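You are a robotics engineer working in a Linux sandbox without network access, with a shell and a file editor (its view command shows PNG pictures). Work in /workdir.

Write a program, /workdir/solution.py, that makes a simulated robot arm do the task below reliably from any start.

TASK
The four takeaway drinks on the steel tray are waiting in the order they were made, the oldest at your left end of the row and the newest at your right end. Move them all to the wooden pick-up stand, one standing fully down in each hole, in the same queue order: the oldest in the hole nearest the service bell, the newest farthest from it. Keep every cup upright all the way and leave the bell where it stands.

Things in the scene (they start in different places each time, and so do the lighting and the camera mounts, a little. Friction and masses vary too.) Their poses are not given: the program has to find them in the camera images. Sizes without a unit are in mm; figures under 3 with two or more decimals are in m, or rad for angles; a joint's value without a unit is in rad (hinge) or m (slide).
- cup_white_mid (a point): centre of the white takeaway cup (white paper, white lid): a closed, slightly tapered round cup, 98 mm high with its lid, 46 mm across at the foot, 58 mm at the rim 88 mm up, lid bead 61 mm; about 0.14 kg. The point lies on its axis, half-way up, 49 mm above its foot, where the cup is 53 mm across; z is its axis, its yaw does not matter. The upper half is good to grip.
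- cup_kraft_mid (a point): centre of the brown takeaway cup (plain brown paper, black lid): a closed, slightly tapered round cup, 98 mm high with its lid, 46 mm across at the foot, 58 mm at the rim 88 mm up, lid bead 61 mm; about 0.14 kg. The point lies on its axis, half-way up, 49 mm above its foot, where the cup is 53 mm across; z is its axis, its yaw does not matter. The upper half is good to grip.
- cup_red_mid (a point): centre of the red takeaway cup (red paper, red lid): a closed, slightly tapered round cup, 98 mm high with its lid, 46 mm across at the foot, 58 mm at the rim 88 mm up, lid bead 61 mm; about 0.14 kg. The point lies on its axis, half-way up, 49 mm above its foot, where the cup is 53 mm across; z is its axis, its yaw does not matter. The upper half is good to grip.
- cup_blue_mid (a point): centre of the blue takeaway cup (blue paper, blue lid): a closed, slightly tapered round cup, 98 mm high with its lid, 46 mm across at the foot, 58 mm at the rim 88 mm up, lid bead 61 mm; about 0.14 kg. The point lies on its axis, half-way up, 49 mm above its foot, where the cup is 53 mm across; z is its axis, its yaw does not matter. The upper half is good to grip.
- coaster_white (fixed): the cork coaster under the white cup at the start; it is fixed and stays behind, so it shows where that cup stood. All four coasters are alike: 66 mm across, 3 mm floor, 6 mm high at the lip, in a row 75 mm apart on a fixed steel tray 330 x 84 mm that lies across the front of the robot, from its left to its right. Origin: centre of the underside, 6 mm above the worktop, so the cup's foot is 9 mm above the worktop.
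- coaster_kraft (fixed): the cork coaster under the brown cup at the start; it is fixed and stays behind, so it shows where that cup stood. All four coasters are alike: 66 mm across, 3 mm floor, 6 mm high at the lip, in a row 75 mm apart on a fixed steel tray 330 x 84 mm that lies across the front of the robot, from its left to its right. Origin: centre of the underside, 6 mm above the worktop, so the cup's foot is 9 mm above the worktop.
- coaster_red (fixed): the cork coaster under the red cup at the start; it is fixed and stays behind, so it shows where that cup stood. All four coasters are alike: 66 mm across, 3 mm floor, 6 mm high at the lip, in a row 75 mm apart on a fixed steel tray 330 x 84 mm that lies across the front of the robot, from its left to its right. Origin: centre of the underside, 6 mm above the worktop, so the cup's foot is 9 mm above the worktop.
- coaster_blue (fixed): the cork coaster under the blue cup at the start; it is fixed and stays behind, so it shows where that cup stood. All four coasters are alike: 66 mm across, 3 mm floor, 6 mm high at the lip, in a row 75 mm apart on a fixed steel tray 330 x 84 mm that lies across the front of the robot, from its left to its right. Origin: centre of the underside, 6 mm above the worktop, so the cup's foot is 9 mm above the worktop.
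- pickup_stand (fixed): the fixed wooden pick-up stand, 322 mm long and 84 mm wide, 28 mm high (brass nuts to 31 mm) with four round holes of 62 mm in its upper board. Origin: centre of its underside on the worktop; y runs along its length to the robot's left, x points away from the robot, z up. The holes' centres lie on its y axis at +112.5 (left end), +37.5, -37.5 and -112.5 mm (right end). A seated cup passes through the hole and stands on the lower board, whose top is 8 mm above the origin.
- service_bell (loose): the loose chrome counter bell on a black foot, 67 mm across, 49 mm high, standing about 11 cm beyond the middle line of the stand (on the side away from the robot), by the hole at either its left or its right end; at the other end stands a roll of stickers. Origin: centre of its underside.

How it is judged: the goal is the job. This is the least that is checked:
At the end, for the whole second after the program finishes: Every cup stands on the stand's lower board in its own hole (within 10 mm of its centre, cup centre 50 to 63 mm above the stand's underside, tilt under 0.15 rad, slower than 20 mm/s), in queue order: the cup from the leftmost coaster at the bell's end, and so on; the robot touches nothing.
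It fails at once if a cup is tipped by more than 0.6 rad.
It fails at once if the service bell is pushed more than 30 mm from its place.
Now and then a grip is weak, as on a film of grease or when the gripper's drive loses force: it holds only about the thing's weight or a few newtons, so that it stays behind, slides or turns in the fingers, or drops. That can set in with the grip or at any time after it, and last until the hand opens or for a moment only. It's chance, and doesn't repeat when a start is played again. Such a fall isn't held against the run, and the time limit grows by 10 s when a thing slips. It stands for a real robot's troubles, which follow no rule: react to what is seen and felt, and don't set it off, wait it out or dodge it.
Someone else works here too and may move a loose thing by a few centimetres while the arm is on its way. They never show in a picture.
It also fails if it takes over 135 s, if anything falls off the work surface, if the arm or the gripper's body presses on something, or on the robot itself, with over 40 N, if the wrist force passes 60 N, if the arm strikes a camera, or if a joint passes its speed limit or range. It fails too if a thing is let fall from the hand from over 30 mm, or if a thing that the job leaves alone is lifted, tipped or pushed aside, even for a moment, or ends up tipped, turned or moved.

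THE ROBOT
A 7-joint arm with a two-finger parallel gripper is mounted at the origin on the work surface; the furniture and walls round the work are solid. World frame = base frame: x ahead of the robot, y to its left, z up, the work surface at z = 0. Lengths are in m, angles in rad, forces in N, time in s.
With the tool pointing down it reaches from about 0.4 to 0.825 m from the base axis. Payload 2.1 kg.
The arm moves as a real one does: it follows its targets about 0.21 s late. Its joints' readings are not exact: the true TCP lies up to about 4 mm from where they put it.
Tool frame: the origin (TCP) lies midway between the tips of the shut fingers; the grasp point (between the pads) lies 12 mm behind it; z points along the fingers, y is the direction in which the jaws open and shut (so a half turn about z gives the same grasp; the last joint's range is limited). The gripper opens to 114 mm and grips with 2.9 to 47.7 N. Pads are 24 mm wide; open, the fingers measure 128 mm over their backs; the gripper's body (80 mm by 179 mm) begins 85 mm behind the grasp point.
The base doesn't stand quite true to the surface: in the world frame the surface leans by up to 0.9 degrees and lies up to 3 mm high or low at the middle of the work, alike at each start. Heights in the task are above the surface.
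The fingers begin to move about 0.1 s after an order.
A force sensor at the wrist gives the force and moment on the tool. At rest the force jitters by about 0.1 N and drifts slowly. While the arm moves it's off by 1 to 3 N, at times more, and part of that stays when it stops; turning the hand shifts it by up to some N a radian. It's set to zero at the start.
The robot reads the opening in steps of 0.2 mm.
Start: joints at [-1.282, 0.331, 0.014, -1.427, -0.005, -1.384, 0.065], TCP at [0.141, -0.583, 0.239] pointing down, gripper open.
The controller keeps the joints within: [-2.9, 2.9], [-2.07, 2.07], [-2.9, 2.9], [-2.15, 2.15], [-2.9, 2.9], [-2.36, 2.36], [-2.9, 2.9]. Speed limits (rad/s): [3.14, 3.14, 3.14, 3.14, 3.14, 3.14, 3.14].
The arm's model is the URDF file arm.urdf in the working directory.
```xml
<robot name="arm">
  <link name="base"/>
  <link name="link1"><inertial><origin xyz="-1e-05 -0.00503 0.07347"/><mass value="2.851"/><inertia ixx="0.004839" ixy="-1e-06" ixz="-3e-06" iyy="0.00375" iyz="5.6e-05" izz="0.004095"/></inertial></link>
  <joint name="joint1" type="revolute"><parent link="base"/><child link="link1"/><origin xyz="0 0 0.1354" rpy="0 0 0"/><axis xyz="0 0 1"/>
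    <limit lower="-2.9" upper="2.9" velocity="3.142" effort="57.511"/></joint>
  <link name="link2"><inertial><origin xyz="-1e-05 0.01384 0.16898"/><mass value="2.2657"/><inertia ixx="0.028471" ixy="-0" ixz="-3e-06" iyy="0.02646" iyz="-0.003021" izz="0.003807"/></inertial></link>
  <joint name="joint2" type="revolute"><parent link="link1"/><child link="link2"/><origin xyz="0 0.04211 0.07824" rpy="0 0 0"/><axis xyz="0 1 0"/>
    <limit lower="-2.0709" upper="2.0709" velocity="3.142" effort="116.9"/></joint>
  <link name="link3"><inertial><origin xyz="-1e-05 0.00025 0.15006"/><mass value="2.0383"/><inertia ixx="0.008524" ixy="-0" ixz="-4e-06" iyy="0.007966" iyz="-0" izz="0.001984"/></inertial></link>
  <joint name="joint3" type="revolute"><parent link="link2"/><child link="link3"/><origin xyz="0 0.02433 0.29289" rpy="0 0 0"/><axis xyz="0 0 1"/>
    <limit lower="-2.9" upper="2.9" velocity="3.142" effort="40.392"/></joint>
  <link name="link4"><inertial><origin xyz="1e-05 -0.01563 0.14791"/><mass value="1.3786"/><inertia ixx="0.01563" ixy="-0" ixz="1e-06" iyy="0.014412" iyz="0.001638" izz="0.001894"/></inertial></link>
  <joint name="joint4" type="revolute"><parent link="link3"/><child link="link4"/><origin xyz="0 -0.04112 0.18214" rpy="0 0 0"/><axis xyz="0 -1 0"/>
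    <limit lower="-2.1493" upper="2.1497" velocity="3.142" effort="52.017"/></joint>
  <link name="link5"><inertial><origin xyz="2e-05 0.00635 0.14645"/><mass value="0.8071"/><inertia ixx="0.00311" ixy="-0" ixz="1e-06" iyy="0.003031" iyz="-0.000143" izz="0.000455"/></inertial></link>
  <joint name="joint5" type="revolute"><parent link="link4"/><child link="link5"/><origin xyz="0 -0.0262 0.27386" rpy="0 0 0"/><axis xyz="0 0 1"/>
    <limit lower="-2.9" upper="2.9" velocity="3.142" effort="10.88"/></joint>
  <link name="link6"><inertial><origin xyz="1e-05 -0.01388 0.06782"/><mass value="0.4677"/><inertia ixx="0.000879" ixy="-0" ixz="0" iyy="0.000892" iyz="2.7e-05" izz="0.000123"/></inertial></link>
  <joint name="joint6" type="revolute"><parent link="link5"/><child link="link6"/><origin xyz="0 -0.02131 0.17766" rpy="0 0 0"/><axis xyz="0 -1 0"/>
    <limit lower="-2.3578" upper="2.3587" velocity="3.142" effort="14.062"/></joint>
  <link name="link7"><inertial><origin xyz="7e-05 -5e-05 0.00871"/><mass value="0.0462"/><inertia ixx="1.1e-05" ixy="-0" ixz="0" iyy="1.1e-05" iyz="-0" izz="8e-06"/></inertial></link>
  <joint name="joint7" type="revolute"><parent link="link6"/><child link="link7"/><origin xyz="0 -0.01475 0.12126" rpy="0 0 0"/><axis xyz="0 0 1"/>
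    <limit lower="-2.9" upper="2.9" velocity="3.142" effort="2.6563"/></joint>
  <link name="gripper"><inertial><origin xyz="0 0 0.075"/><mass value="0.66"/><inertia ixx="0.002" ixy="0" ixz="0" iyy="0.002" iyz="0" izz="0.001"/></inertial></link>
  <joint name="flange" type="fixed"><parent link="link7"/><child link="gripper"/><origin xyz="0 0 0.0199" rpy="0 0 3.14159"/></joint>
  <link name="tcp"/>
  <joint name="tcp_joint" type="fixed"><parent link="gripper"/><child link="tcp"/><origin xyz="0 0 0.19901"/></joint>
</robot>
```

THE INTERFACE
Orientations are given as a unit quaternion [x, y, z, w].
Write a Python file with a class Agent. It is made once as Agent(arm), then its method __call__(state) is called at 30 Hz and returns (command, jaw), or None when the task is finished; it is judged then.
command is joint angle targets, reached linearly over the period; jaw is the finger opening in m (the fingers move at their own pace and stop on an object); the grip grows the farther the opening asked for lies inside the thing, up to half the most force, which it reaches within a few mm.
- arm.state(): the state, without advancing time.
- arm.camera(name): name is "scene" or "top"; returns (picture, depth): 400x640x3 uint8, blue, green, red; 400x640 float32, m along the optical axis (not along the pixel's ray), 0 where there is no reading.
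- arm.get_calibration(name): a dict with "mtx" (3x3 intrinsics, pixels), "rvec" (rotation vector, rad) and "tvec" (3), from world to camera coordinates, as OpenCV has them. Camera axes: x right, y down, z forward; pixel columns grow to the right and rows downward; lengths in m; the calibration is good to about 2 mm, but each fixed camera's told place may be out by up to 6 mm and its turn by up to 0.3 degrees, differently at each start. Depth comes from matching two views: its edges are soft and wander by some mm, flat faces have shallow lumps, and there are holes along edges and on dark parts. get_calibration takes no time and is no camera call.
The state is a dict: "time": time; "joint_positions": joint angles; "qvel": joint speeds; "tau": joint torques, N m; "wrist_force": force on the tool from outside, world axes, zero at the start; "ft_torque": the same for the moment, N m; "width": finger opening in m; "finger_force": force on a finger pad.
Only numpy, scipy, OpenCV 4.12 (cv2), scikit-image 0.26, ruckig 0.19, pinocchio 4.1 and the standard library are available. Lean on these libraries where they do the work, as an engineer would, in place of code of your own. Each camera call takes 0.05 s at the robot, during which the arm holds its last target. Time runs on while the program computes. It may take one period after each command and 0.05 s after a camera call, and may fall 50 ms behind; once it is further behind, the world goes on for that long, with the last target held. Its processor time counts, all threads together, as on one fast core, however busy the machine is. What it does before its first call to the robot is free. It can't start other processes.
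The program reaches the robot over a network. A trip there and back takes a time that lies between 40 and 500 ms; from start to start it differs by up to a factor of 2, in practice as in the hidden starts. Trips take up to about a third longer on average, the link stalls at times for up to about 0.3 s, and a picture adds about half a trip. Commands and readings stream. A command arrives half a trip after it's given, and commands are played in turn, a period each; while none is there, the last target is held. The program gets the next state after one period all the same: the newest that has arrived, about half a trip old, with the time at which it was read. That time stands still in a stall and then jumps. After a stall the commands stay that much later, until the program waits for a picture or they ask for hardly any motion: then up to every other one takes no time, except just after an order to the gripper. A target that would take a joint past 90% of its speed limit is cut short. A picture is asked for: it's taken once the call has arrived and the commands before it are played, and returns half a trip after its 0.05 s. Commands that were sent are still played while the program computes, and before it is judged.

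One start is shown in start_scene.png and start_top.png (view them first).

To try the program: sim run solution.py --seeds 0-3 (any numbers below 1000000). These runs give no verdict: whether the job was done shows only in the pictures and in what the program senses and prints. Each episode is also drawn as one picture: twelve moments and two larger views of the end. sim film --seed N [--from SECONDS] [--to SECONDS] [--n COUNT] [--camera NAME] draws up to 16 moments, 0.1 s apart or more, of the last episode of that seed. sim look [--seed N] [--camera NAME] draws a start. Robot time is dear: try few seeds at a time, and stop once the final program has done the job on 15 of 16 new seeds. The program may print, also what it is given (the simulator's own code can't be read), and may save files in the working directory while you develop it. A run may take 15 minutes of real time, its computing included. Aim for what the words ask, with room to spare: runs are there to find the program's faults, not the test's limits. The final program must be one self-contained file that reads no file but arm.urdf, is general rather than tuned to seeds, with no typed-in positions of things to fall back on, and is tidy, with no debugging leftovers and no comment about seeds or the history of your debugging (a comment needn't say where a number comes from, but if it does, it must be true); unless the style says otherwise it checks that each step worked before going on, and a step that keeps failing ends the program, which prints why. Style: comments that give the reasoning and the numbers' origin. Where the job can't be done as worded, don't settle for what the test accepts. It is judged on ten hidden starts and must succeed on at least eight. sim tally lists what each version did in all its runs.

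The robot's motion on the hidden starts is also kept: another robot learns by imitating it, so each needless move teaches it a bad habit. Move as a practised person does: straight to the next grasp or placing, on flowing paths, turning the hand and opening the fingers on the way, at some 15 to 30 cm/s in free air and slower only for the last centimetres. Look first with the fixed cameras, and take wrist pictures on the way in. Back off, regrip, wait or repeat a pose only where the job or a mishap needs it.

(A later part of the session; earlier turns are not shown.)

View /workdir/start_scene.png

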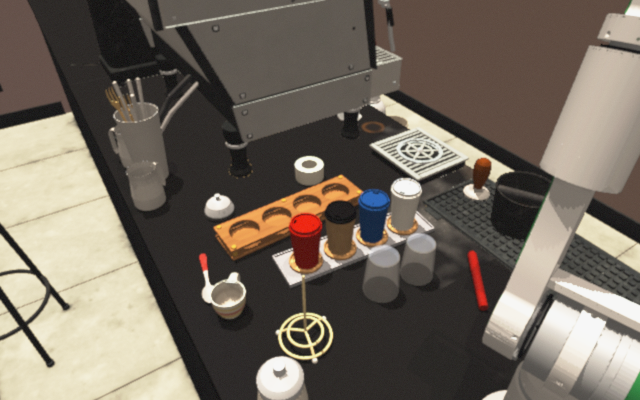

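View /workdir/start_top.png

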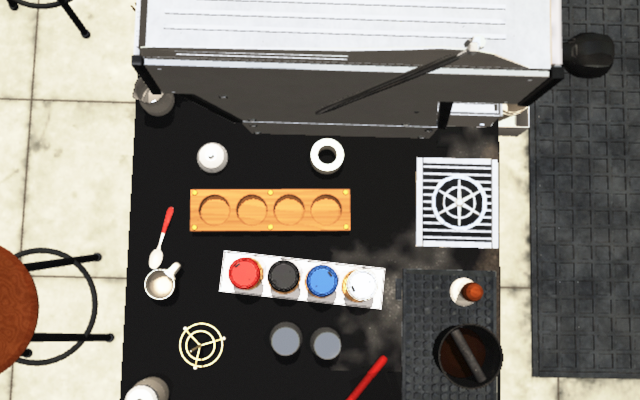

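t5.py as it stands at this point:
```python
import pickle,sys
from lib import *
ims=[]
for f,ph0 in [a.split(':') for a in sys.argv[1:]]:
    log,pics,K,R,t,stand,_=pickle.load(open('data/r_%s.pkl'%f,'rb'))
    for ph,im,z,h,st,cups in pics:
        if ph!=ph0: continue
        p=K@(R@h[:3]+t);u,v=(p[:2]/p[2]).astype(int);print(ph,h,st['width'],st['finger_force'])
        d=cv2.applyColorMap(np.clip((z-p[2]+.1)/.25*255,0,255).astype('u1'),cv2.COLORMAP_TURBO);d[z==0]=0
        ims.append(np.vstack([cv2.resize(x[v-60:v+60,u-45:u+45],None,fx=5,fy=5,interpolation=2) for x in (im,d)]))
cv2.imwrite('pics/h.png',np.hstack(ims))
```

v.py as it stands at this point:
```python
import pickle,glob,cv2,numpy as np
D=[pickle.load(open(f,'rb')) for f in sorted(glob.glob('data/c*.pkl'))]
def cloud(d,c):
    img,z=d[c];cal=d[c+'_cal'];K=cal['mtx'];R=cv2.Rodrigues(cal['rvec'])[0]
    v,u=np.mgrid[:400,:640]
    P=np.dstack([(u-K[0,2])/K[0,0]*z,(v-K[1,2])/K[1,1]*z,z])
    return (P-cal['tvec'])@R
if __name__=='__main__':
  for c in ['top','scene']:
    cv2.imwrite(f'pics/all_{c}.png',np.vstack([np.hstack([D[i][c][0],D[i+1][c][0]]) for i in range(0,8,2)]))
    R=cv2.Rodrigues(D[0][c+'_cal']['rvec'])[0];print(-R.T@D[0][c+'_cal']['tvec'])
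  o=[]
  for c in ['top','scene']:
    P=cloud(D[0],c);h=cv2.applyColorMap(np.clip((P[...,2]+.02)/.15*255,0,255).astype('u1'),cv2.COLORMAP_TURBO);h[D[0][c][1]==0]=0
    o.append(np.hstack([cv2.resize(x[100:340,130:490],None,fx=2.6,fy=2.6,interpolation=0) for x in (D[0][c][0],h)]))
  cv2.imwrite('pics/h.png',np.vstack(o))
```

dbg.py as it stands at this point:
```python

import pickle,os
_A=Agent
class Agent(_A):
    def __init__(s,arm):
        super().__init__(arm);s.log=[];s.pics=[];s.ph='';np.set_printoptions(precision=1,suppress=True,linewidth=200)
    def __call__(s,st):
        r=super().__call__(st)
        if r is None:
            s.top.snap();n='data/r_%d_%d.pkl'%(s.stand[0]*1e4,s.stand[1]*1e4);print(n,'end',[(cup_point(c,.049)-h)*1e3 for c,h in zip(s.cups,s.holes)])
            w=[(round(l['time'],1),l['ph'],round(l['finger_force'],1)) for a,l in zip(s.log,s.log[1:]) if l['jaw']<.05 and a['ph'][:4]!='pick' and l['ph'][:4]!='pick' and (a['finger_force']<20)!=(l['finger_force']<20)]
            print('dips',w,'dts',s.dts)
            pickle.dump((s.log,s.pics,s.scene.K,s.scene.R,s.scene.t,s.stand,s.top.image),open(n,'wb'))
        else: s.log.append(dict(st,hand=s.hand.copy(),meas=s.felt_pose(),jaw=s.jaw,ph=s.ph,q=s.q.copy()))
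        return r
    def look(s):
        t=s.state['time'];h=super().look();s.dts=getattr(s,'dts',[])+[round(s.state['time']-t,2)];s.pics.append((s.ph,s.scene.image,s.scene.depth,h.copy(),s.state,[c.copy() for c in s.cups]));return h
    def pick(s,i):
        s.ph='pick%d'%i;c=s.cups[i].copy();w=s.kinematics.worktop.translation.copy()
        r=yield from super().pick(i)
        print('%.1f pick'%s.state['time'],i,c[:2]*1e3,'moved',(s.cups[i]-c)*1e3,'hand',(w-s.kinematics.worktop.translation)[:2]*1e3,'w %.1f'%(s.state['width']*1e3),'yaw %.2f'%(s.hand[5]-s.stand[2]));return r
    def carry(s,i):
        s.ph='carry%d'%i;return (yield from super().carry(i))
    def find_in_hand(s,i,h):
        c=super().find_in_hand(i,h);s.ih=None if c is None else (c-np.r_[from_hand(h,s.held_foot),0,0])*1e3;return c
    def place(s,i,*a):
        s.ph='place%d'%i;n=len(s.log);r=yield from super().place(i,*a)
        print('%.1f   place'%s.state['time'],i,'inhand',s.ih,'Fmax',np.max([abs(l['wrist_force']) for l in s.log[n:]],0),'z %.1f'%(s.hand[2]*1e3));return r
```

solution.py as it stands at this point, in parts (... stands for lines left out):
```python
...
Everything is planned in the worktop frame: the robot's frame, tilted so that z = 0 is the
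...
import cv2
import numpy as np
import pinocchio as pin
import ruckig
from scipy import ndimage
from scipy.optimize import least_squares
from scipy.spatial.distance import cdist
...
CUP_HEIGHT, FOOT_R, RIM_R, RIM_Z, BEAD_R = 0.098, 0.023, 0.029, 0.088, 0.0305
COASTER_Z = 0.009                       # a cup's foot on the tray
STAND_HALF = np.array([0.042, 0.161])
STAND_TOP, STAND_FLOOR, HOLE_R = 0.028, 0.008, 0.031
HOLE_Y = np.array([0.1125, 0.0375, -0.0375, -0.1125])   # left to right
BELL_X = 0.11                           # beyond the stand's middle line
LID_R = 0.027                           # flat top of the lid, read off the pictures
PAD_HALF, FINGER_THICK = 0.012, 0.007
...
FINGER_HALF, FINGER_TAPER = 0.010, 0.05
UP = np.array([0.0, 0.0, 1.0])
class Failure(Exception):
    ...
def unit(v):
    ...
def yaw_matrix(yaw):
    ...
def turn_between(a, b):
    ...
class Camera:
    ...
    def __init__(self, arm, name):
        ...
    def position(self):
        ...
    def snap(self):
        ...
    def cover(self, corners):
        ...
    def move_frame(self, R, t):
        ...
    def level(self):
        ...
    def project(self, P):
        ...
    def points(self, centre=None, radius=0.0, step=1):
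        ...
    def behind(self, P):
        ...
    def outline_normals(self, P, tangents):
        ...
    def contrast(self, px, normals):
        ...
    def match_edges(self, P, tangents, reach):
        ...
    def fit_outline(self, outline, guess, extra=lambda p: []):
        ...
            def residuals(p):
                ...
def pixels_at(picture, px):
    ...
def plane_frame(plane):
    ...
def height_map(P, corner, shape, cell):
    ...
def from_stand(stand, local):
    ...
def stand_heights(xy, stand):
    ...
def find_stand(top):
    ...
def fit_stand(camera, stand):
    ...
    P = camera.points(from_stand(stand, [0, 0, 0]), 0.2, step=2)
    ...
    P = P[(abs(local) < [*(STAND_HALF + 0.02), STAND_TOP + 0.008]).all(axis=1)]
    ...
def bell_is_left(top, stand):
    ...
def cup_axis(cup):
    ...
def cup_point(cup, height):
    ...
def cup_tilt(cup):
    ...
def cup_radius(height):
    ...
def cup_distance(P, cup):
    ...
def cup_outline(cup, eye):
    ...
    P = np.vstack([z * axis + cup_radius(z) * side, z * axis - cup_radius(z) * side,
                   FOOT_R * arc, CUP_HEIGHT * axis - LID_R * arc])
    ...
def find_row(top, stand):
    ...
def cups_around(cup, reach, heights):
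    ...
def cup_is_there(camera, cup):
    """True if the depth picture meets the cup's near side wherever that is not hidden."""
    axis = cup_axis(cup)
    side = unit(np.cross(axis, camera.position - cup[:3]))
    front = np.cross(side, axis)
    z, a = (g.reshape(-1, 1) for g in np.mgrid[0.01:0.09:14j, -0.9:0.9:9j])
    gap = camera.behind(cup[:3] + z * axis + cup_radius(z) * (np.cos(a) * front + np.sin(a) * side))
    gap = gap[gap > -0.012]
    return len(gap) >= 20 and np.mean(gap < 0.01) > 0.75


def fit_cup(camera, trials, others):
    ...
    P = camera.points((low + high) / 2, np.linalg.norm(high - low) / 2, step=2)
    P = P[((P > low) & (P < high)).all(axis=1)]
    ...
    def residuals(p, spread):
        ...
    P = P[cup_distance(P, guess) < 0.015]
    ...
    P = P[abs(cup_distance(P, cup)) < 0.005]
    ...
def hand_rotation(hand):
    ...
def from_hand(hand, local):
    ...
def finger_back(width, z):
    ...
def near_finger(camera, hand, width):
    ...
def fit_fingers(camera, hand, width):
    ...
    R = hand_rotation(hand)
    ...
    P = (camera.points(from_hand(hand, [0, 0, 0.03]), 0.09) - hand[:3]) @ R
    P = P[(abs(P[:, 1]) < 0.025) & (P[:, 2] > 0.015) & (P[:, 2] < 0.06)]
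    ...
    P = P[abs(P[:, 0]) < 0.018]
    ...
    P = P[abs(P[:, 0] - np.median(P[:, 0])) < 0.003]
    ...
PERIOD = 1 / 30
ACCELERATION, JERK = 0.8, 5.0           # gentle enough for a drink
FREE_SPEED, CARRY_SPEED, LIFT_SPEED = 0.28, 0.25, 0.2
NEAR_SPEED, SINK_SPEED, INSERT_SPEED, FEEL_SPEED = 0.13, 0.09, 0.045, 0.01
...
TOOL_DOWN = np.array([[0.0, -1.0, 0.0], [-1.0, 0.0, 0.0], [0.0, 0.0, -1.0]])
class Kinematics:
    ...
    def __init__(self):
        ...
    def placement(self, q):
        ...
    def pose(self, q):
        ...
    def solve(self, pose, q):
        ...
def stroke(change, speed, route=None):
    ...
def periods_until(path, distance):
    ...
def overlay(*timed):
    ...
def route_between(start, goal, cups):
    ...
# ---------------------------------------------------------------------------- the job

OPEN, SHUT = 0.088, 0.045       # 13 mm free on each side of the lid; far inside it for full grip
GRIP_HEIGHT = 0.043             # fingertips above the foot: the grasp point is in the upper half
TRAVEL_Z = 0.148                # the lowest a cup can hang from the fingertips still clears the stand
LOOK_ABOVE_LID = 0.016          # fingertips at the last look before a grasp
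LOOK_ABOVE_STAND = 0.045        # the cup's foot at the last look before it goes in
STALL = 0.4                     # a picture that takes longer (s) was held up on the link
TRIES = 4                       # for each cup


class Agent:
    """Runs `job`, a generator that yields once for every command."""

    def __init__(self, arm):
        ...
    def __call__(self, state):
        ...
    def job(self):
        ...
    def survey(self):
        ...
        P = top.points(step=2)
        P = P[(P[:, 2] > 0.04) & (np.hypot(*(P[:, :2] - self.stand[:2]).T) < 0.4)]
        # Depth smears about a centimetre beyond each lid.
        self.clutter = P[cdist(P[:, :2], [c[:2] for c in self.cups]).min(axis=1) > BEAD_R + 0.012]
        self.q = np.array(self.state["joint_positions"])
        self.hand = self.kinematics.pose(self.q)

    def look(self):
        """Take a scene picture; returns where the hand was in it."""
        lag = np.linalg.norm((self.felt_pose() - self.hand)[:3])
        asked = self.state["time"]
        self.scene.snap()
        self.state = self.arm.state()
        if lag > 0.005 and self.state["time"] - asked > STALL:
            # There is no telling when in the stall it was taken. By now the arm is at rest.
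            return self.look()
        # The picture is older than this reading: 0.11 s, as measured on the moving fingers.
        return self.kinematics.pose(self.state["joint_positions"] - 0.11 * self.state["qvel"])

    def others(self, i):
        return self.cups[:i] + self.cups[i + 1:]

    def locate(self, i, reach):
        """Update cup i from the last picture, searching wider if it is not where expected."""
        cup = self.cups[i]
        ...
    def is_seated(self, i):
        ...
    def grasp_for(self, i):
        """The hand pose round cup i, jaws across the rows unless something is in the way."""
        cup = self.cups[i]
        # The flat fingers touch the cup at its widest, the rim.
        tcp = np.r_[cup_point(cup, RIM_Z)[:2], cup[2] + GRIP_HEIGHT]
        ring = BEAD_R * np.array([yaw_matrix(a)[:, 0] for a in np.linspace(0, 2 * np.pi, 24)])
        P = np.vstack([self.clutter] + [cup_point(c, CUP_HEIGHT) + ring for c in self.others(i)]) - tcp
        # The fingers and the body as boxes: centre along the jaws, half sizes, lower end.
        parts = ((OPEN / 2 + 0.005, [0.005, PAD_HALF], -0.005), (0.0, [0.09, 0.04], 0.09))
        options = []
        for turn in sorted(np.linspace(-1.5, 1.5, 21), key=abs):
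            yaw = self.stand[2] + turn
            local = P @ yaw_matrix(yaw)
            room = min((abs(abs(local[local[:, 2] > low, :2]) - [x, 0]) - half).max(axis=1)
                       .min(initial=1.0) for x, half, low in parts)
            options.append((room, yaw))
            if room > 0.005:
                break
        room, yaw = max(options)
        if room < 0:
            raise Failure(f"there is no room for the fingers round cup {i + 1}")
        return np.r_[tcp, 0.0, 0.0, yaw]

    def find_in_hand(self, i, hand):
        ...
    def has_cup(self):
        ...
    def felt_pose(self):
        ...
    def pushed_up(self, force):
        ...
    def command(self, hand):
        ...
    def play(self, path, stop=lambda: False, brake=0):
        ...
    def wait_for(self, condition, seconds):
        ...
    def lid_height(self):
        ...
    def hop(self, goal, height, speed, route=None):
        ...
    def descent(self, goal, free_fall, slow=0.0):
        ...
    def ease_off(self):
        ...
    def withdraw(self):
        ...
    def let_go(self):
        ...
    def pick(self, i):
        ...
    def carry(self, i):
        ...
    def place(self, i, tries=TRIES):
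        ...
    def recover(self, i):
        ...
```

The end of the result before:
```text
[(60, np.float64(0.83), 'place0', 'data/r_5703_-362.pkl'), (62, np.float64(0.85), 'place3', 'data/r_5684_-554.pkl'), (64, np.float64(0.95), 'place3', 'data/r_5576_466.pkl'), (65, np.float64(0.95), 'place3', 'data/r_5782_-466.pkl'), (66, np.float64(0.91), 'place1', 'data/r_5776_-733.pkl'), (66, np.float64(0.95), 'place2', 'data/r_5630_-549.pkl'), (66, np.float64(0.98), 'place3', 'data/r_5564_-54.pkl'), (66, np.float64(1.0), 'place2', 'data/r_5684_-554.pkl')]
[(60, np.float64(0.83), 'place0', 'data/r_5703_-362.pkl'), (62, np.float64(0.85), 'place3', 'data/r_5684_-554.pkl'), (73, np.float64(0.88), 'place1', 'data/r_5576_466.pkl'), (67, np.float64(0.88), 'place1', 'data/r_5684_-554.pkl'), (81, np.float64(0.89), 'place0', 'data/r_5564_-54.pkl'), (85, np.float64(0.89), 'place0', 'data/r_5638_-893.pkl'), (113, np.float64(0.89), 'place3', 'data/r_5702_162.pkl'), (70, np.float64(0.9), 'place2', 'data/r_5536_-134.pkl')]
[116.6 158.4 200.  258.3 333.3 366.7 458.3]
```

```bash
cd /workdir; python - <<'E'
s=open('part1.py').read()
s=s.replace("< 0.01) > 0.75","< 0.01) > 0.65")
open('part1.py','w').write(s)
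s=open('part3.py').read()
a=s.index("    def look(self)");b=s.index("    def others")
s=s[:a]+'''    def look(self, again=True):
        """Take a scene picture as a move ends; returns where the hand was in it."""
        self.scene.snap()
        self.state = self.arm.state()
        # The picture is older than this reading: 0.11 s, as measured on the moving fingers.
        hand = self.kinematics.pose(self.state["joint_positions"] - 0.11 * self.state["qvel"])
        if again and np.linalg.norm((hand - self.felt_pose())[:3]) < 0.001:
            # The arm has had time to stop, so the link stalled and the picture's age is unknown.
            return self.look(again=False)
        return hand

'''+s[b:]
s=s.replace('''STALL = 0.4                     # a picture that takes longer (s) was held up on the link
''','')
open('part3.py','w').write(s)
s=open('dbg.py').read()
s=s.replace("def look(s):","def look(s,again=True):").replace("super().look()","super().look(again)")
open('dbg.py','w').write(s)
E
cat part1.py part2.py part3.py > solution.py; cat solution.py dbg.py > run.py; sim run run.py --seeds 10,12-18 | grep -v drawn
```

```text
seed 10: ran (32.02 s, 0.06 s of it while the program computed)
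  peaks (forces smoothed over 0.04 s; joint_speed as a share of its limit): {'wrist_N': 4.77, 'joint_speed': 0.27}
  printed:
    5.1 pick 0 [442.9  59.3] moved [  5.   -2.3   0.  -16.7  -5.8] hand [-0.1  2.6] w 57.6 yaw 0.00
    8.7   place 0 inhand [-0.3 -0.8 -0.  -3.7  6. ] Fmax [1.5 1.4 3.5] z 51.5
    11.9 pick 1 [439.9 -18.7] moved [  3.9  -2.6   0.  -40.   23.8] hand [0.3 0.1] w 58.7 yaw 0.00
    15.6   place 1 inhand [ -0.7  -1.4  -0.3 -15.1   5.8] Fmax [1.  1.  3.1] z 51.3
    18.7 pick 2 [433.9 -90.7] moved [ 3.9 -1.6  0.  -1.7 -1. ] hand [0.2 0.2] w 58.5 yaw 0.00
    22.2   place 2 inhand [-1.   0.7 -2.8 -3.5  6.5] Fmax [1.1 0.9 2.9] z 51.5
    25.3 pick 3 [ 430.9 -168.7] moved [  1.4  -1.6   0.  -14.7   9.3] hand [-0.1 -0.6] w 58.2 yaw 0.00
    29.6   place 3 inhand [ -5.4   2.9  -7.2  33.8 -26.4] Fmax [0.8 0.7 3. ] z 55.3
    All four cups stand in their holes.
    data/r_5703_-362.pkl end [array([ 0.4,  1.7, 49. ]), array([ 3.3,  1.1, 49. ]), array([ 3. ,  0.5, 49. ]), array([-0.3, -1.5, 49. ])]
    dips [] dts [0.24, 0.28, 0.13, 0.36, 0.15, 0.12, 0.12, 0.25, 0.25]
seed 12: ran (32.8 s, 0.1 s of it while the program computed)
  peaks (forces smoothed over 0.04 s; joint_speed as a share of its limit): {'wrist_N': 5.34, 'joint_speed': 0.28}
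  printed:
    5.1 pick 0 [433.1 100.5] moved [  1.   -2.    0.  -29.    8.5] hand [-1.1  3.7] w 58.0 yaw 0.00
    9.3   place 0 inhand [ 1.1 -3.9 -0.  -2.3 56.4] Fmax [2.5 1.6 5.9] z 51.0
    12.4 pick 1 [427.1  22.5] moved [  4.7  -1.1   0.  -47.9  27.1] hand [1.1 0. ] w 58.5 yaw 0.00
    16.1   place 1 inhand [-1.1 -0.1 -3.1 17.2 -1.2] Fmax [1.9 1.2 3.1] z 51.2
    19.1 pick 2 [421.1 -49.5] moved [  2.7  -3.1   0.  -34.2  15.2] hand [ 0.3 -0. ] w 58.9 yaw 0.00
    22.9   place 2 inhand [-1.3 -0.5 -2.2  0.2  9.7] Fmax [1.6 1.4 4.2] z 51.4
    26.1 pick 3 [ 418.1 -124.5] moved [ 3.3 -2.1  0.  -9.   2.5] hand [0.5 0. ] w 58.5 yaw 0.00
    30.5   place 3 inhand [-2.1  1.9 -3.   4.   5.4] Fmax [1.6 1.1 2.4] z 51.7
    All four cups stand in their holes.
    data/r_5696_79.pkl end [array([ 0.3,  2.7, 49. ]), array([ 2.9, -1. , 49. ]), array([ 2. ,  2.3, 49. ]), array([ 1.9,  0.5, 49. ])]
    dips [(19.1, 'carry2', 23.9)] dts [0.27, 0.19, 0.12, 0.18, 0.12, 0.13, 0.12, 0.18, 0.13]
seed 13: ran (32.09 s, 0.06 s of it while the program computed)
  peaks (forces smoothed over 0.04 s; joint_speed as a share of its limit): {'wrist_N': 4.76, 'joint_speed': 0.26}
  printed:
    5.1 pick 0 [438.7  94.2] moved [  3.5  -3.2   0.  -23.3   5.4] hand [-0.6  3.4] w 58.7 yaw 0.00
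    8.6   place 0 inhand [-3.  -0.5  4.3 27.8  2.8] Fmax [1.1 1.1 2.3] z 51.3
    11.8 pick 1 [438.7  19.2] moved [  2.3  -1.6   0.  -33.6  15.2] hand [ 0.9 -1.2] w 58.2 yaw 0.00
    15.5   place 1 inhand [-1.4 -1.1  5.   2.2  7.3] Fmax [1.4 0.9 3.4] z 51.3
    18.7 pick 2 [432.7 -55.8] moved [  1.8  -2.    0.  -24.3  15. ] hand [0.4 0.4] w 58.2 yaw 0.00
    22.6   place 2 inhand [  0.3   0.4   0.5 -16.8  -0.9] Fmax [1.6 1.1 3.1] z 51.2
    25.9 pick 3 [ 426.7 -130.8] moved [ 2.1 -1.3  0.  -7.3  7.6] hand [0.1 0.4] w 57.8 yaw 0.00
    29.7   place 3 inhand [-1.   0.1 -1.5  0.2 24.9] Fmax [1.4 1.1 3.7] z 51.2
    All four cups stand in their holes.
    data/r_5722_136.pkl end [array([ 4.3,  0.9, 49. ]), array([ 2.6,  0.9, 49. ]), array([ 1.5,  0.2, 49. ]), array([ 1.1,  0.6, 49. ])]
    dips [] dts [0.2, 0.23, 0.15, 0.28, 0.14, 0.27, 0.3, 0.27, 0.18]
seed 14: ran (31.84 s)
  peaks (forces smoothed over 0.04 s; joint_speed as a share of its limit): {'wrist_N': 6.24, 'joint_speed': 0.26}
  printed:
    5.0 pick 0 [430.2  70.3] moved [  4.2  -2.1   0.  -31.1   9.6] hand [-0.8  7.3] w 58.7 yaw 0.00
    8.5   place 0 inhand [-1.8  0.2 -1.3  5.2  0.5] Fmax [1.7 1.  3.3] z 51.6
    11.8 pick 1 [436.2  -4.7] moved [  3.4  -4.2   0.  -25.9  12.6] hand [1.4 0.1] w 58.2 yaw 0.00
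    15.3   place 1 inhand [-4.2  0.9 -2.2 19.9  0.2] Fmax [1.1 1.3 2.8] z 51.7
    18.7 pick 2 [439.2 -82.7] moved [ 1.6  0.1  0.   3.9 -2. ] hand [ 0.  -1.8] w 58.2 yaw 0.00
    22.5   place 2 inhand [-1.   1.5  0.  29.9  8.8] Fmax [1.5 0.9 4.1] z 51.6
    25.6 pick 3 [ 439.2 -154.7] moved [  6.4  -1.4   0.  -36.1  15.4] hand [ 0.  -0.3] w 58.0 yaw 0.00
    29.4   place 3 inhand [  0.1   0.4  -0.5 -10.3   1.3] Fmax [2.2 1.3 6. ] z 51.6
    All four cups stand in their holes.
    data/r_5726_108.pkl end [array([ 4. ,  0.7, 49. ]), array([ 4.6,  0.4, 49. ]), array([ 0.8,  0.4, 49. ]), array([ 1.1, -0. , 49. ])]
    dips [] dts [0.17, 0.14, 0.26, 0.18, 0.41, 0.5, 0.15, 0.23, 0.23]
seed 15: ran (32.2 s, 0.05 s of it while the program computed)
  peaks (forces smoothed over 0.04 s; joint_speed as a share of its limit): {'wrist_N': 9.17, 'joint_speed': 0.26}
  printed:
    5.3 pick 0 [439.1  91.9] moved [  2.3  -1.6   0.    0.2 -15.6] hand [-1.3  1.4] w 58.5 yaw 0.00
    8.9   place 0 inhand [ 0.5  0.1 -0.4 -8.2 -1.3] Fmax [1.5 1.6 6.5] z 53.3
    12.4 pick 1 [436.1  13.9] moved [  1.   -3.9   0.  -35.2  15.3] hand [ 0.9 -0.9] w 58.5 yaw 0.00
    16.0   place 1 inhand [-2.5 -1.4 -2.4  9.3  6.9] Fmax [1.2 1.5 4.8] z 51.5
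    19.2 pick 2 [427.1 -61.1] moved [  3.8  -2.5   0.  -33.5  23.5] hand [0.2 0.5] w 58.2 yaw 0.00
    22.6   place 2 inhand [ -1.    0.1  -1.7 -19.1 -13.3] Fmax [2.  1.  9.8] z 53.7
    26.1 pick 3 [ 424.1 -139.1] moved [ -1.2   1.8   0.  -12.    2.1] hand [-0.4 -0.6] w 57.8 yaw 0.00
    29.8   place 3 inhand [  0.3  -0.    0.7 -15.3  -3.4] Fmax [1.9 1.  4.5] z 51.6
    All four cups stand in their holes.
    data/r_5545_143.pkl end [array([ 3.2,  0.3, 49. ]), array([ 4.5,  1.7, 49. ]), array([ 4. ,  0.7, 49. ]), array([-0.3,  0.3, 49. ])]
    dips [(5.5, 'carry0', 17.9), (5.7, 'carry0', 23.9), (19.4, 'carry2', 17.7), (19.6, 'carry2', 23.9)] dts [0.31, 0.42, 0.49, 0.2, 0.19, 0.18, 0.4, 0.38, 0.18]
seed 16: ran (32.82 s, 0.1 s of it while the program computed)
  peaks (forces smoothed over 0.04 s; joint_speed as a share of its limit): {'wrist_N': 6.78, 'joint_speed': 0.26}
  printed:
    5.0 pick 0 [435.6  72.9] moved [  1.2  -0.7   0.  -15.8  -4. ] hand [-0.7  1.5] w 58.0 yaw 0.00
    9.6   place 0 inhand [ -0.    0.9  -0.6 -11.2  -5.1] Fmax [2.5 0.9 7. ] z 50.8
    12.9 pick 1 [432.6  -2.1] moved [  4.3  -1.9   0.  -29.7  21. ] hand [ 0.5 -0. ] w 58.2 yaw 0.00
    16.9   place 1 inhand [ -1.6  -0.2  -2.1 -11.4  -2.1] Fmax [2.1 1.1 4.7] z 51.2
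    19.9 pick 2 [432.6 -74.1] moved [  5.4  -5.7   0.  -61.8  42.5] hand [ 0.3 -0.1] w 58.5 yaw 0.00
    23.4   place 2 inhand [ -2.3  -1.1  -3.9 -16.7  14.2] Fmax [1.8 0.9 3.3] z 51.7
    26.6 pick 3 [ 429.6 -152.1] moved [  1.6  -4.3   0.  -26.8  23.7] hand [-0.  -0.4] w 58.5 yaw 0.00
    30.5   place 3 inhand [-2.3  0.4 -3.7  1.8  4.8] Fmax [2.7 1.2 5.7] z 52.1
    All four cups stand in their holes.
    data/r_5661_-765.pkl end [array([-0.2, -1.5, 49. ]), array([ 2.4, -1.2, 49. ]), array([ 2.9,  1.1, 49. ]), array([ 3.6,  0.3, 49. ])]
    dips [] dts [0.19, 0.24, 0.13, 0.23, 0.13, 0.16, 0.19, 0.18, 0.15]
seed 17: ran (30.3 s, 0.05 s of it while the program computed)
  peaks (forces smoothed over 0.04 s; joint_speed as a share of its limit): {'wrist_N': 3.95, 'joint_speed': 0.26}
  printed:
    4.9 pick 0 [443.4  54.7] moved [-0.3  0.4  0.   3.4  0.9] hand [-1.1  3.7] w 58.0 yaw 0.00
    8.4   place 0 inhand [-1.1 -0.4 -1.6 -7.7  9.7] Fmax [1.1 1.5 3.8] z 51.6
    11.5 pick 1 [443.4 -17.3] moved [  0.5  -0.8   0.  -28.1  12.8] hand [ 0.4 -0.2] w 58.5 yaw 0.00
    14.9   place 1 inhand [ -8.1   1.4  -3.4  79.  -23. ] Fmax [0.9 1.1 2.4] z 51.5
    18.1 pick 2 [443.4 -92.3] moved [-2.  -2.4  0.  -5.8  1.1] hand [ 0.3 -0.6] w 58.5 yaw 0.00
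    21.6   place 2 inhand [ 0.   0.9 -1.4  6.3 17.9] Fmax [1.2 0.7 4.4] z 51.8
    24.6 pick 3 [ 440.4 -167.3] moved [  1.6  -3.    0.  -34.7  31.7] hand [0.  0.6] w 58.2 yaw 0.00
    28.0   place 3 inhand [-0.1  0.5 -1.2 -8.6  2.3] Fmax [1.2 1.2 3.7] z 51.8
    All four cups stand in their holes.
    data/r_5648_-378.pkl end [array([ 0.9,  1. , 49. ]), array([ 3. , -0.6, 49. ]), array([ 1.4,  0.9, 49. ]), array([ 2.4, -0.5, 49. ])]
    dips [] dts [0.19, 0.27, 0.21, 0.13, 0.23, 0.18, 0.17, 0.13, 0.12]
seed 18: ran (32.39 s, 0.12 s of it while the program computed)
  peaks (forces smoothed over 0.04 s; joint_speed as a share of its limit): {'wrist_N': 5.56, 'joint_speed': 0.28}
  printed:
    5.2 pick 0 [437.4  82.4] moved [  1.   -0.1   0.  -15.3  11.9] hand [-0.3  3.1] w 58.0 yaw 0.00
    9.3   place 0 inhand [-0.6 -1.7  0.1 -8.1  5.8] Fmax [1.7 0.6 5.4] z 52.0
    12.5 pick 1 [431.4   7.4] moved [  1.6  -0.2   0.  -30.3  20.5] hand [0.8 0.4] w 58.7 yaw 0.00
    16.2   place 1 inhand [-1.3 -1.  -0.7 -7.2  2.6] Fmax [1.6 0.8 2.9] z 51.8
    19.3 pick 2 [428.4 -67.6] moved [ -0.4  -2.5   0.  -13.8   8.2] hand [ 0.3 -0. ] w 58.5 yaw 0.00
    22.8   place 2 inhand [-1.7  0.6 -0.4 -0.8  2.4] Fmax [1.4 1.2 2.8] z 51.5
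    25.9 pick 3 [ 422.4 -142.6] moved [-2.8  2.5  0.   2.  -0.1] hand [ 0.3 -0. ] w 58.7 yaw 0.00
    30.0   place 3 inhand [  0.1  -1.    0.7 -11.3  15.1] Fmax [1.3 1.5 3.8] z 51.2
    All four cups stand in their holes.
    data/r_5618_-611.pkl end [array([ 1.2, -0.6, 49. ]), array([ 2.6, -0.2, 49. ]), array([ 3. , -0.3, 49. ]), array([ 1.4,  1.5, 49. ])]
    dips [] dts [0.35, 0.14, 0.13, 0.23, 0.25, 0.16, 0.13, 0.15, 0.17]
8 run
```

```bash
cd /workdir; cat > inj.py <<'E'

_B=Agent
class Agent(_B):
    done=None
    def once(s,k):
        s.done=s.done or set()
        if k in s.done: return False
        s.done.add(k);return True
    mode=None
    def __call__(s,st):
        r=super().__call__(st)
        if r is None: return r
        q,j=r
        if s.mode=='stay':
            if s.hand[2]<.14: j=.061
            else: s.mode=None
        if s.mode=='slide' and s.hand[2]>.14:
            s.n=getattr(s,'n',0)+1
            if s.n<=NS: j=.0592
            else: s.mode=None
        return q,j
    def pick(s,i):
        if i==0 and s.once('mv'): s.cups[0][:2]+=[-.022,.025]
        return (yield from super().pick(i))
    def carry(s,i):
        if i==1 and s.once('stay'): s.mode='stay'
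        if i==3 and s.once('slide'): s.mode='slide'
        return (yield from super().carry(i))
    def place(s,i,*a):
        if not hasattr(s,'H'): s.H=[h.copy() for h in s.holes]
        s.holes[i]=s.H[i].copy()
        if i==0 and s.once('miss'): s.holes[0]=s.H[0]+[.014,0,0]
        if i==2 and s.once('edge'):
            # set it down on the worktop between the rows, as if dropped there
            yield from s.play(stroke([-.072,0,0],.1));yield from s.play(stroke([0,0,.0445-s.hand[2]],.1));yield from s.wait_for(lambda:False,.5)
            s.cups[2]=np.r_[s.H[2],0,0];return 'injected set-down'
        return (yield from super().place(i,*a))
NS=2
E
cat solution.py dbg.py inj.py > run.py; sim run run.py --seeds 1,9
```

```text
seed 1: ran (44.1 s, 0.06 s of it while the program computed)
  peaks (forces smoothed over 0.04 s; joint_speed as a share of its limit): {'wrist_N': 23.6, 'joint_speed': 0.28}
  printed:
    5.3 pick 0 [399.8 127.7] moved [ 24.1 -26.2   0.1   0.5   0.8] hand [-1.4  5.3] w 58.2 yaw 0.00
    Cup 1 met the stand 21 mm early.
    10.3   place 0 inhand [-0.9 -2.   1.3 11.6 13.4] Fmax [1.5 1.  3.3] z 51.6
    10.3   place 0 inhand [-0.9 -2.   1.3 11.6 13.4] Fmax [ 7.5  1.1 24.7] z 51.6
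    13.4 pick 1 [430.8  27.7] moved [  3.   -6.7   0.  -46.6  37.9] hand [ 0.7 -1.7] w 58.2 yaw 0.00
    Cup 2 at 14.4 s: it slipped out of the fingers.
    17.5 pick 1 [433.8  20.6] moved [ -0.9   0.4   0.  -14.6  18.7] hand [0.2 0.6] w 58.5 yaw 0.00
    21.6   place 1 inhand [-1.3 -1.5  0.9 -3.5  3.8] Fmax [2.4 1.1 7.3] z 48.2
    24.7 pick 2 [433.8 -50.3] moved [ 2.2 -0.8  0.   3.   2.5] hand [0.3 0.4] w 58.0 yaw 0.00
    Cup 3 at 28.6 s: injected set-down.
    31.6 pick 2 [501.  -20.4] moved [-1.3  0.3  0.  17.4 -1.4] hand [-0.2  0.2] w 58.0 yaw 0.00
    35.1   place 2 inhand [-1.7 -0.7 -2.4  2.8  8.6] Fmax [2.5 1.3 7.9] z 51.0
    38.2 pick 3 [ 442.8 -122.3] moved [  1.8  -2.5   0.  -15.8  21.3] hand [ 0.1 -0.2] w 58.2 yaw 0.00
    41.8   place 3 inhand [-2.2  1.1 -2.1  6.2 -2.4] Fmax [1.4 1.2 3.5] z 51.6
    All four cups stand in their holes.
    data/r_5702_162.pkl end [array([ 2.2,  1.1, 49. ]), array([ 4.6,  0.9, 49. ]), array([ 3.3,  0.6, 49. ]), array([ 1.5,  0.6, 49. ])]
    dips [(13.6, 'carry1', 0.5)] dts [0.13, 0.12, 0.12, 0.12, 0.12, 0.23, 0.16, 0.14, 0.13, 0.13, 0.13, 0.12, 0.12, 0.35, 0.12]
seed 9: ran (33.19 s, 0.1 s of it while the program computed)
  peaks (forces smoothed over 0.04 s; joint_speed as a share of its limit): {'wrist_N': 26.53, 'joint_speed': 0.28}
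  printed:
    5.3 pick 0 [405.3  86.5] moved [ 25.6 -28.   -0.5 -50.3  27.1] hand [1.5 3.8] w 58.2 yaw 0.00
    Cup 1 met the stand 20 mm early.
    10.6   place 0 inhand [  0.6  -1.3   0.7 -22.5  -4.3] Fmax [3.1 1.2 8.3] z 50.7
    10.6   place 0 inhand [  0.6  -1.3   0.7 -22.5  -4.3] Fmax [ 7.4  1.6 26.3] z 50.7
    13.7 pick 1 [433.3 -13.5] moved [  1.8   0.    0.  -19.5   4.6] hand [ 0.2 -2. ] w 58.2 yaw 0.00
    Cup 2 at 14.9 s: it slipped out of the fingers.
    18.3 pick 1 [436.4 -15. ] moved [ -1.6   1.5   0.  -11.9   8.1] hand [0.3 1. ] w 58.0 yaw 0.00
    22.5   place 1 inhand [-1.7 -0.2  4.5 -4.2 18.4] Fmax [3.3 1.5 7.3] z 47.6
    25.6 pick 2 [436.3 -88.5] moved [  2.8  -1.7   0.  -48.9  42.5] hand [-0.1 -0. ] w 58.2 yaw 0.00
    Cup 3 at 29.5 s: injected set-down.
    Stopped: cup 3 is not to be seen standing; it may have fallen over.
    data/r_5608_-609.pkl end [array([ 0.,  0., 49.]), array([ 0.,  0., 49.]), array([-57. ,  -0.4,  46.2]), array([-123.3,   13. ,   50. ])]
    dips [(14.0, 'carry1', 0.1)] dts [0.17, 0.16, 0.17, 0.24, 0.15, 0.36, 0.15, 0.21, 0.13, 0.16, 0.14]
seed 1 drawn, picture: /workdir/pics/film_31_1.png
seed 9 drawn, picture: /workdir/pics/film_31_9.png
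2 run
```

```bash
cd /workdir; python t5.py 5608_-609:place2 5608_-609:pick2; cat > t7.py <<'E'
import pickle,glob
import solution as S
from solution import *
np.set_printoptions(precision=1,suppress=True,linewidth=200)
from v import D
class A:
    def get_calibration(s,n): return D[0][n+'_cal']
    def camera(s,n): return s.p
a=A();g=Agent(a);sc=g.scene
log,pics,sc.K,sc.R,sc.t,stand,_=pickle.load(open('data/r_5608_-609.pkl','rb'))
o=S.cup_is_there
def th(c,cup): r=o(c,cup);print(cup*1e3,r);return r
S.cup_is_there=th
for ph,im,z,h,st,cups in pics[-2:]:
    a.p=im,z;sc.snap();g.cups=list(cups);print(ph,h*1e3,np.array(cups)*1e3)
    if ph=='pick2': sc.cover(near_finger(sc,h,st['width']))
    try: g.locate(2,.03)
    except Failure as e: print(e)
E
python t7.py
```

View /workdir/pics/h.png

```text
pick2 [ 4.38991353e-01 -8.46387478e-02  1.37765459e-01 -5.96019544e-05
 -2.87376543e-03  2.57046518e-02] 0.088074 0.0
pick2 [ 5.25093398e-01 -9.89346446e-02  1.40187973e-01  4.91056920e-04
  1.68910446e-03  1.61361783e-02] 0.088074 0.0
carry2 [488.7 -98.  118.1   0.1   2.7  17. ] [[ 559.    51.5    8.     0.     0. ]
 [ 560.2  -23.5    8.     0.     0. ]
 [ 561.4  -98.5    8.     0.     0. ]
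 [ 439.3 -160.5    9.     0.     0. ]]
[477.4 -98.6  13.3 660.4  -6.7] True
pick2 [525.1 -98.9 140.2   0.5   1.7  16.1] [[ 559.    51.5    8.     0.     0. ]
 [ 560.2  -23.5    8.     0.     0. ]
 [ 477.4  -98.6   13.3  660.4   -6.7]
 [ 439.3 -160.5    9.     0.     0. ]]
[490.9 -97.5  32.9   7.3  -0.9] False
[473.1 -99.9  17.6 966.8  55.1] True
cup 3 is not to be seen standing; it may have fallen over
```

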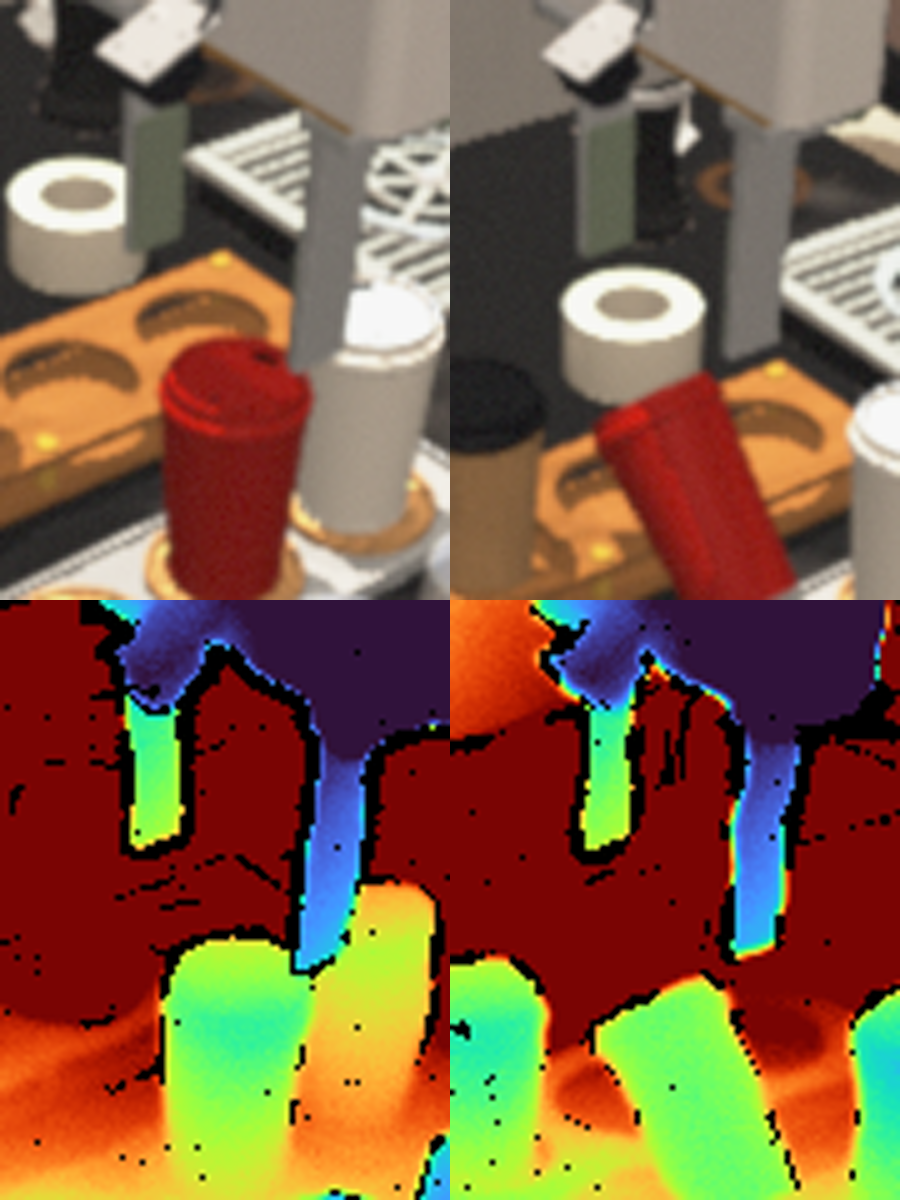

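```bash
cd /workdir; python - <<'E'
s=open('part3.py').read()
s=s.replace('''        # The flat fingers touch the cup at its widest, the rim.
        tcp = np.r_[cup_point(cup, RIM_Z)[:2], cup[2] + GRIP_HEIGHT]''','''        # Centred on the part that will be between the fingers, in case the cup leans.
        tcp = np.r_[cup_point(cup, (GRIP_HEIGHT + CUP_HEIGHT) / 2)[:2], cup[2] + GRIP_HEIGHT]''')
open('part3.py','w').write(s)
E
cat > inj.py <<'E'

_B=Agent
class Agent(_B):
    done=None
    def once(s,k):
        s.done=s.done or set()
        if k in s.done: return False
        s.done.add(k);return True
    def grasp_for(s,i):
        g=super().grasp_for(i)
        if i==0: g[3]=.25;g[1]+=.011
        return g
    def carry(s,i):
        if i==1 and s.once('slide'):
            s.jaw=.064;yield from s.wait_for(lambda:False,.5);yield from s.play(stroke([0,0,.035],.1));yield from s.wait_for(lambda:False,.4);s.jaw=SHUT;yield from s.wait_for(lambda:False,.6)
        return (yield from super().carry(i))
    def place(s,i,*a):
        if i==2 and s.once('edge'):
            # let go over the web between its hole and the next free one
            d=(s.holes[3]-s.holes[2])*.5
            yield from s.play(stroke(d,.1));yield from s.play(stroke([0,0,.074-s.hand[2]],.1));yield from s.wait_for(lambda:False,.5)
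            s.cups[2]=np.r_[s.holes[2],0,0];return 'injected set-down'
        if i==3 and s.once('edge2'):
            yield from s.play(stroke([0,.012,0],.1));yield from s.play(stroke([0,0,.074-s.hand[2]],.1));yield from s.wait_for(lambda:False,.5)
            s.cups[3]=np.r_[s.holes[3],0,0];return 'injected set-down'
        return (yield from super().place(i,*a))
E
cat part1.py part2.py part3.py > solution.py; cat solution.py dbg.py inj.py > run.py; sim run run.py --seeds 2,7
```

```text
seed 2: ran (47.09 s)
  peaks (forces smoothed over 0.04 s; joint_speed as a share of its limit): {'wrist_N': 11.01, 'joint_speed': 0.23}
  printed:
    5.0 pick 0 [435.  61.] moved [  0.9   1.6   0.  -47.1  28.2] hand [1.7 3.9] w 58.5 yaw 0.00
    10.2   place 0 inhand [  2.1 -22.4   2.4  -4.9 261.6] Fmax [0.9 2.  4. ] z 51.4
    13.4 pick 1 [426.  -8.] moved [ 2.8 -0.7  0.   1.7 -7. ] hand [ 0.3 -0.3] w 58.2 yaw 0.00
    18.9   place 1 inhand [  1.   -0.8 -34.6  -1.    4.2] Fmax [2.5 1.1 6.8] z 85.4
    21.8 pick 2 [423. -86.] moved [  1.7  -0.7   0.  -38.6  25.6] hand [0.2 0.5] w 58.2 yaw 0.00
    Cup 3 at 25.3 s: injected set-down.
    28.1 pick 2 [574.5  21.1] moved [-0.2 -0.3  0.  15.5  3.6] hand [ 0.  -0.2] w 57.8 yaw 0.00
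    31.2   place 2 inhand [  0.8   0.2  -1.7 -12.    5.1] Fmax [3.1 1.5 7.6] z 52.5
    34.6 pick 3 [ 414. -161.] moved [  3.    0.4   0.  -19.2  24.9] hand [0.2 0.2] w 58.2 yaw 0.00
    Cup 4 at 38.3 s: injected set-down.
    41.5 pick 3 [576.8  70.4] moved [  1.1  -0.5   0.  -12.9   2.7] hand [-0.2 -0.1] w 57.8 yaw 0.00
    44.7   place 3 inhand [  -0.2   33.    -0.5  -11.1 -589.2] Fmax [ 2.1  2.8 11.5] z 67.5
    All four cups stand in their holes.
    data/r_5684_-554.pkl end [array([-0.1, -2.7, 49. ]), array([ 1.9, -1.7, 49. ]), array([-0.5, -2.1, 49. ]), array([-0.3,  6.2, 49. ])]
    dips [] dts [0.16, 0.28, 0.22, 0.28, 0.28, 0.15, 0.44, 0.2, 0.21, 0.16, 0.14, 0.17, 0.23]
seed 7: ran (50.84 s)
  peaks (forces smoothed over 0.04 s; joint_speed as a share of its limit): {'wrist_N': 21.74, 'joint_speed': 0.21}
  printed:
    5.2 pick 0 [435.1  97.1] moved [ 0.7 -2.1  0.  -9.9  1. ] hand [-0.5  3.3] w 58.5 yaw 0.00
    9.2   place 0 inhand [ -0.6 -20.9  -0.4 -12.4 246.8] Fmax [1.  2.5 7.2] z 53.8
    12.5 pick 1 [432.1  22.1] moved [  1.8  -2.1   0.  -36.1  13.8] hand [ 0.  -0.2] w 58.5 yaw 0.00
    17.6   place 1 inhand [  1.2  -0.5 -33.4 -41.2   0.5] Fmax [1.1 0.7 3.6] z 84.8
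    20.5 pick 2 [426.1 -49.9] moved [ 0.9 -0.7  0.  -5.5 -0.6] hand [ 0.1 -1.3] w 58.2 yaw 0.00
    Cup 3 at 23.8 s: injected set-down.
    26.5 pick 2 [559.  -87.5] moved [-2.9 -0.5 16.1 44.  17.6] hand [-0.4 -0. ] w 58.0 yaw 0.00
    29.7   place 2 inhand [ 0.1  0.1 -0.4  8.7  2.9] Fmax [2.5 1.3 6. ] z 52.0
    32.8 pick 3 [ 423.1 -127.9] moved [  0.9  -1.5   0.  -11.3   4.6] hand [ 0.3 -0.8] w 58.5 yaw 0.00
    Cup 4 at 35.9 s: injected set-down.
    39.7 pick 3 [ 575.6 -218.4] moved [  -1.2    8.3    0.   -72.3 -112.7] hand [-0.2  0.2] w 51.5 yaw 0.00
    Cup 4 at 39.7 s: the fingers missed it.
    43.0 pick 3 [ 587.3 -210.6] moved [-1.1  1.3  0.  13.7 -6.3] hand [-0.   0.1] w 51.5 yaw 0.00
    Cup 4 at 43.0 s: the fingers missed it.
    48.0 pick 3 [ 587.8 -211.3] moved [ -4.6  -0.3  -5.  112.4  42.5] hand [-0.1  0.2] w 52.0 yaw 0.90
    Cup 4 at 48.0 s: the fingers missed it.
    Stopped: cup 4 is not in its hole after 4 tries.
    data/r_5536_-134.pkl end [array([ 0.,  0., 49.]), array([ 0.,  0., 49.]), array([ 0.,  0., 49.]), array([ 33.3, -82.2,  39.7])]
    dips [(5.4, 'carry0', 12.6), (5.6, 'carry0', 23.9), (21.6, 'carry2', 16.6), (21.6, 'carry2', 23.9)] dts [0.27, 0.17, 0.18, 0.19, 0.18, 0.19, 0.17, 0.21, 0.18, 0.19, 0.18, 0.21, 0.17, 0.34, 0.18, 0.23]
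seed 2 drawn, picture: /workdir/pics/film_33_2.png
seed 7 drawn, picture: /workdir/pics/film_33_7.png
2 run
```

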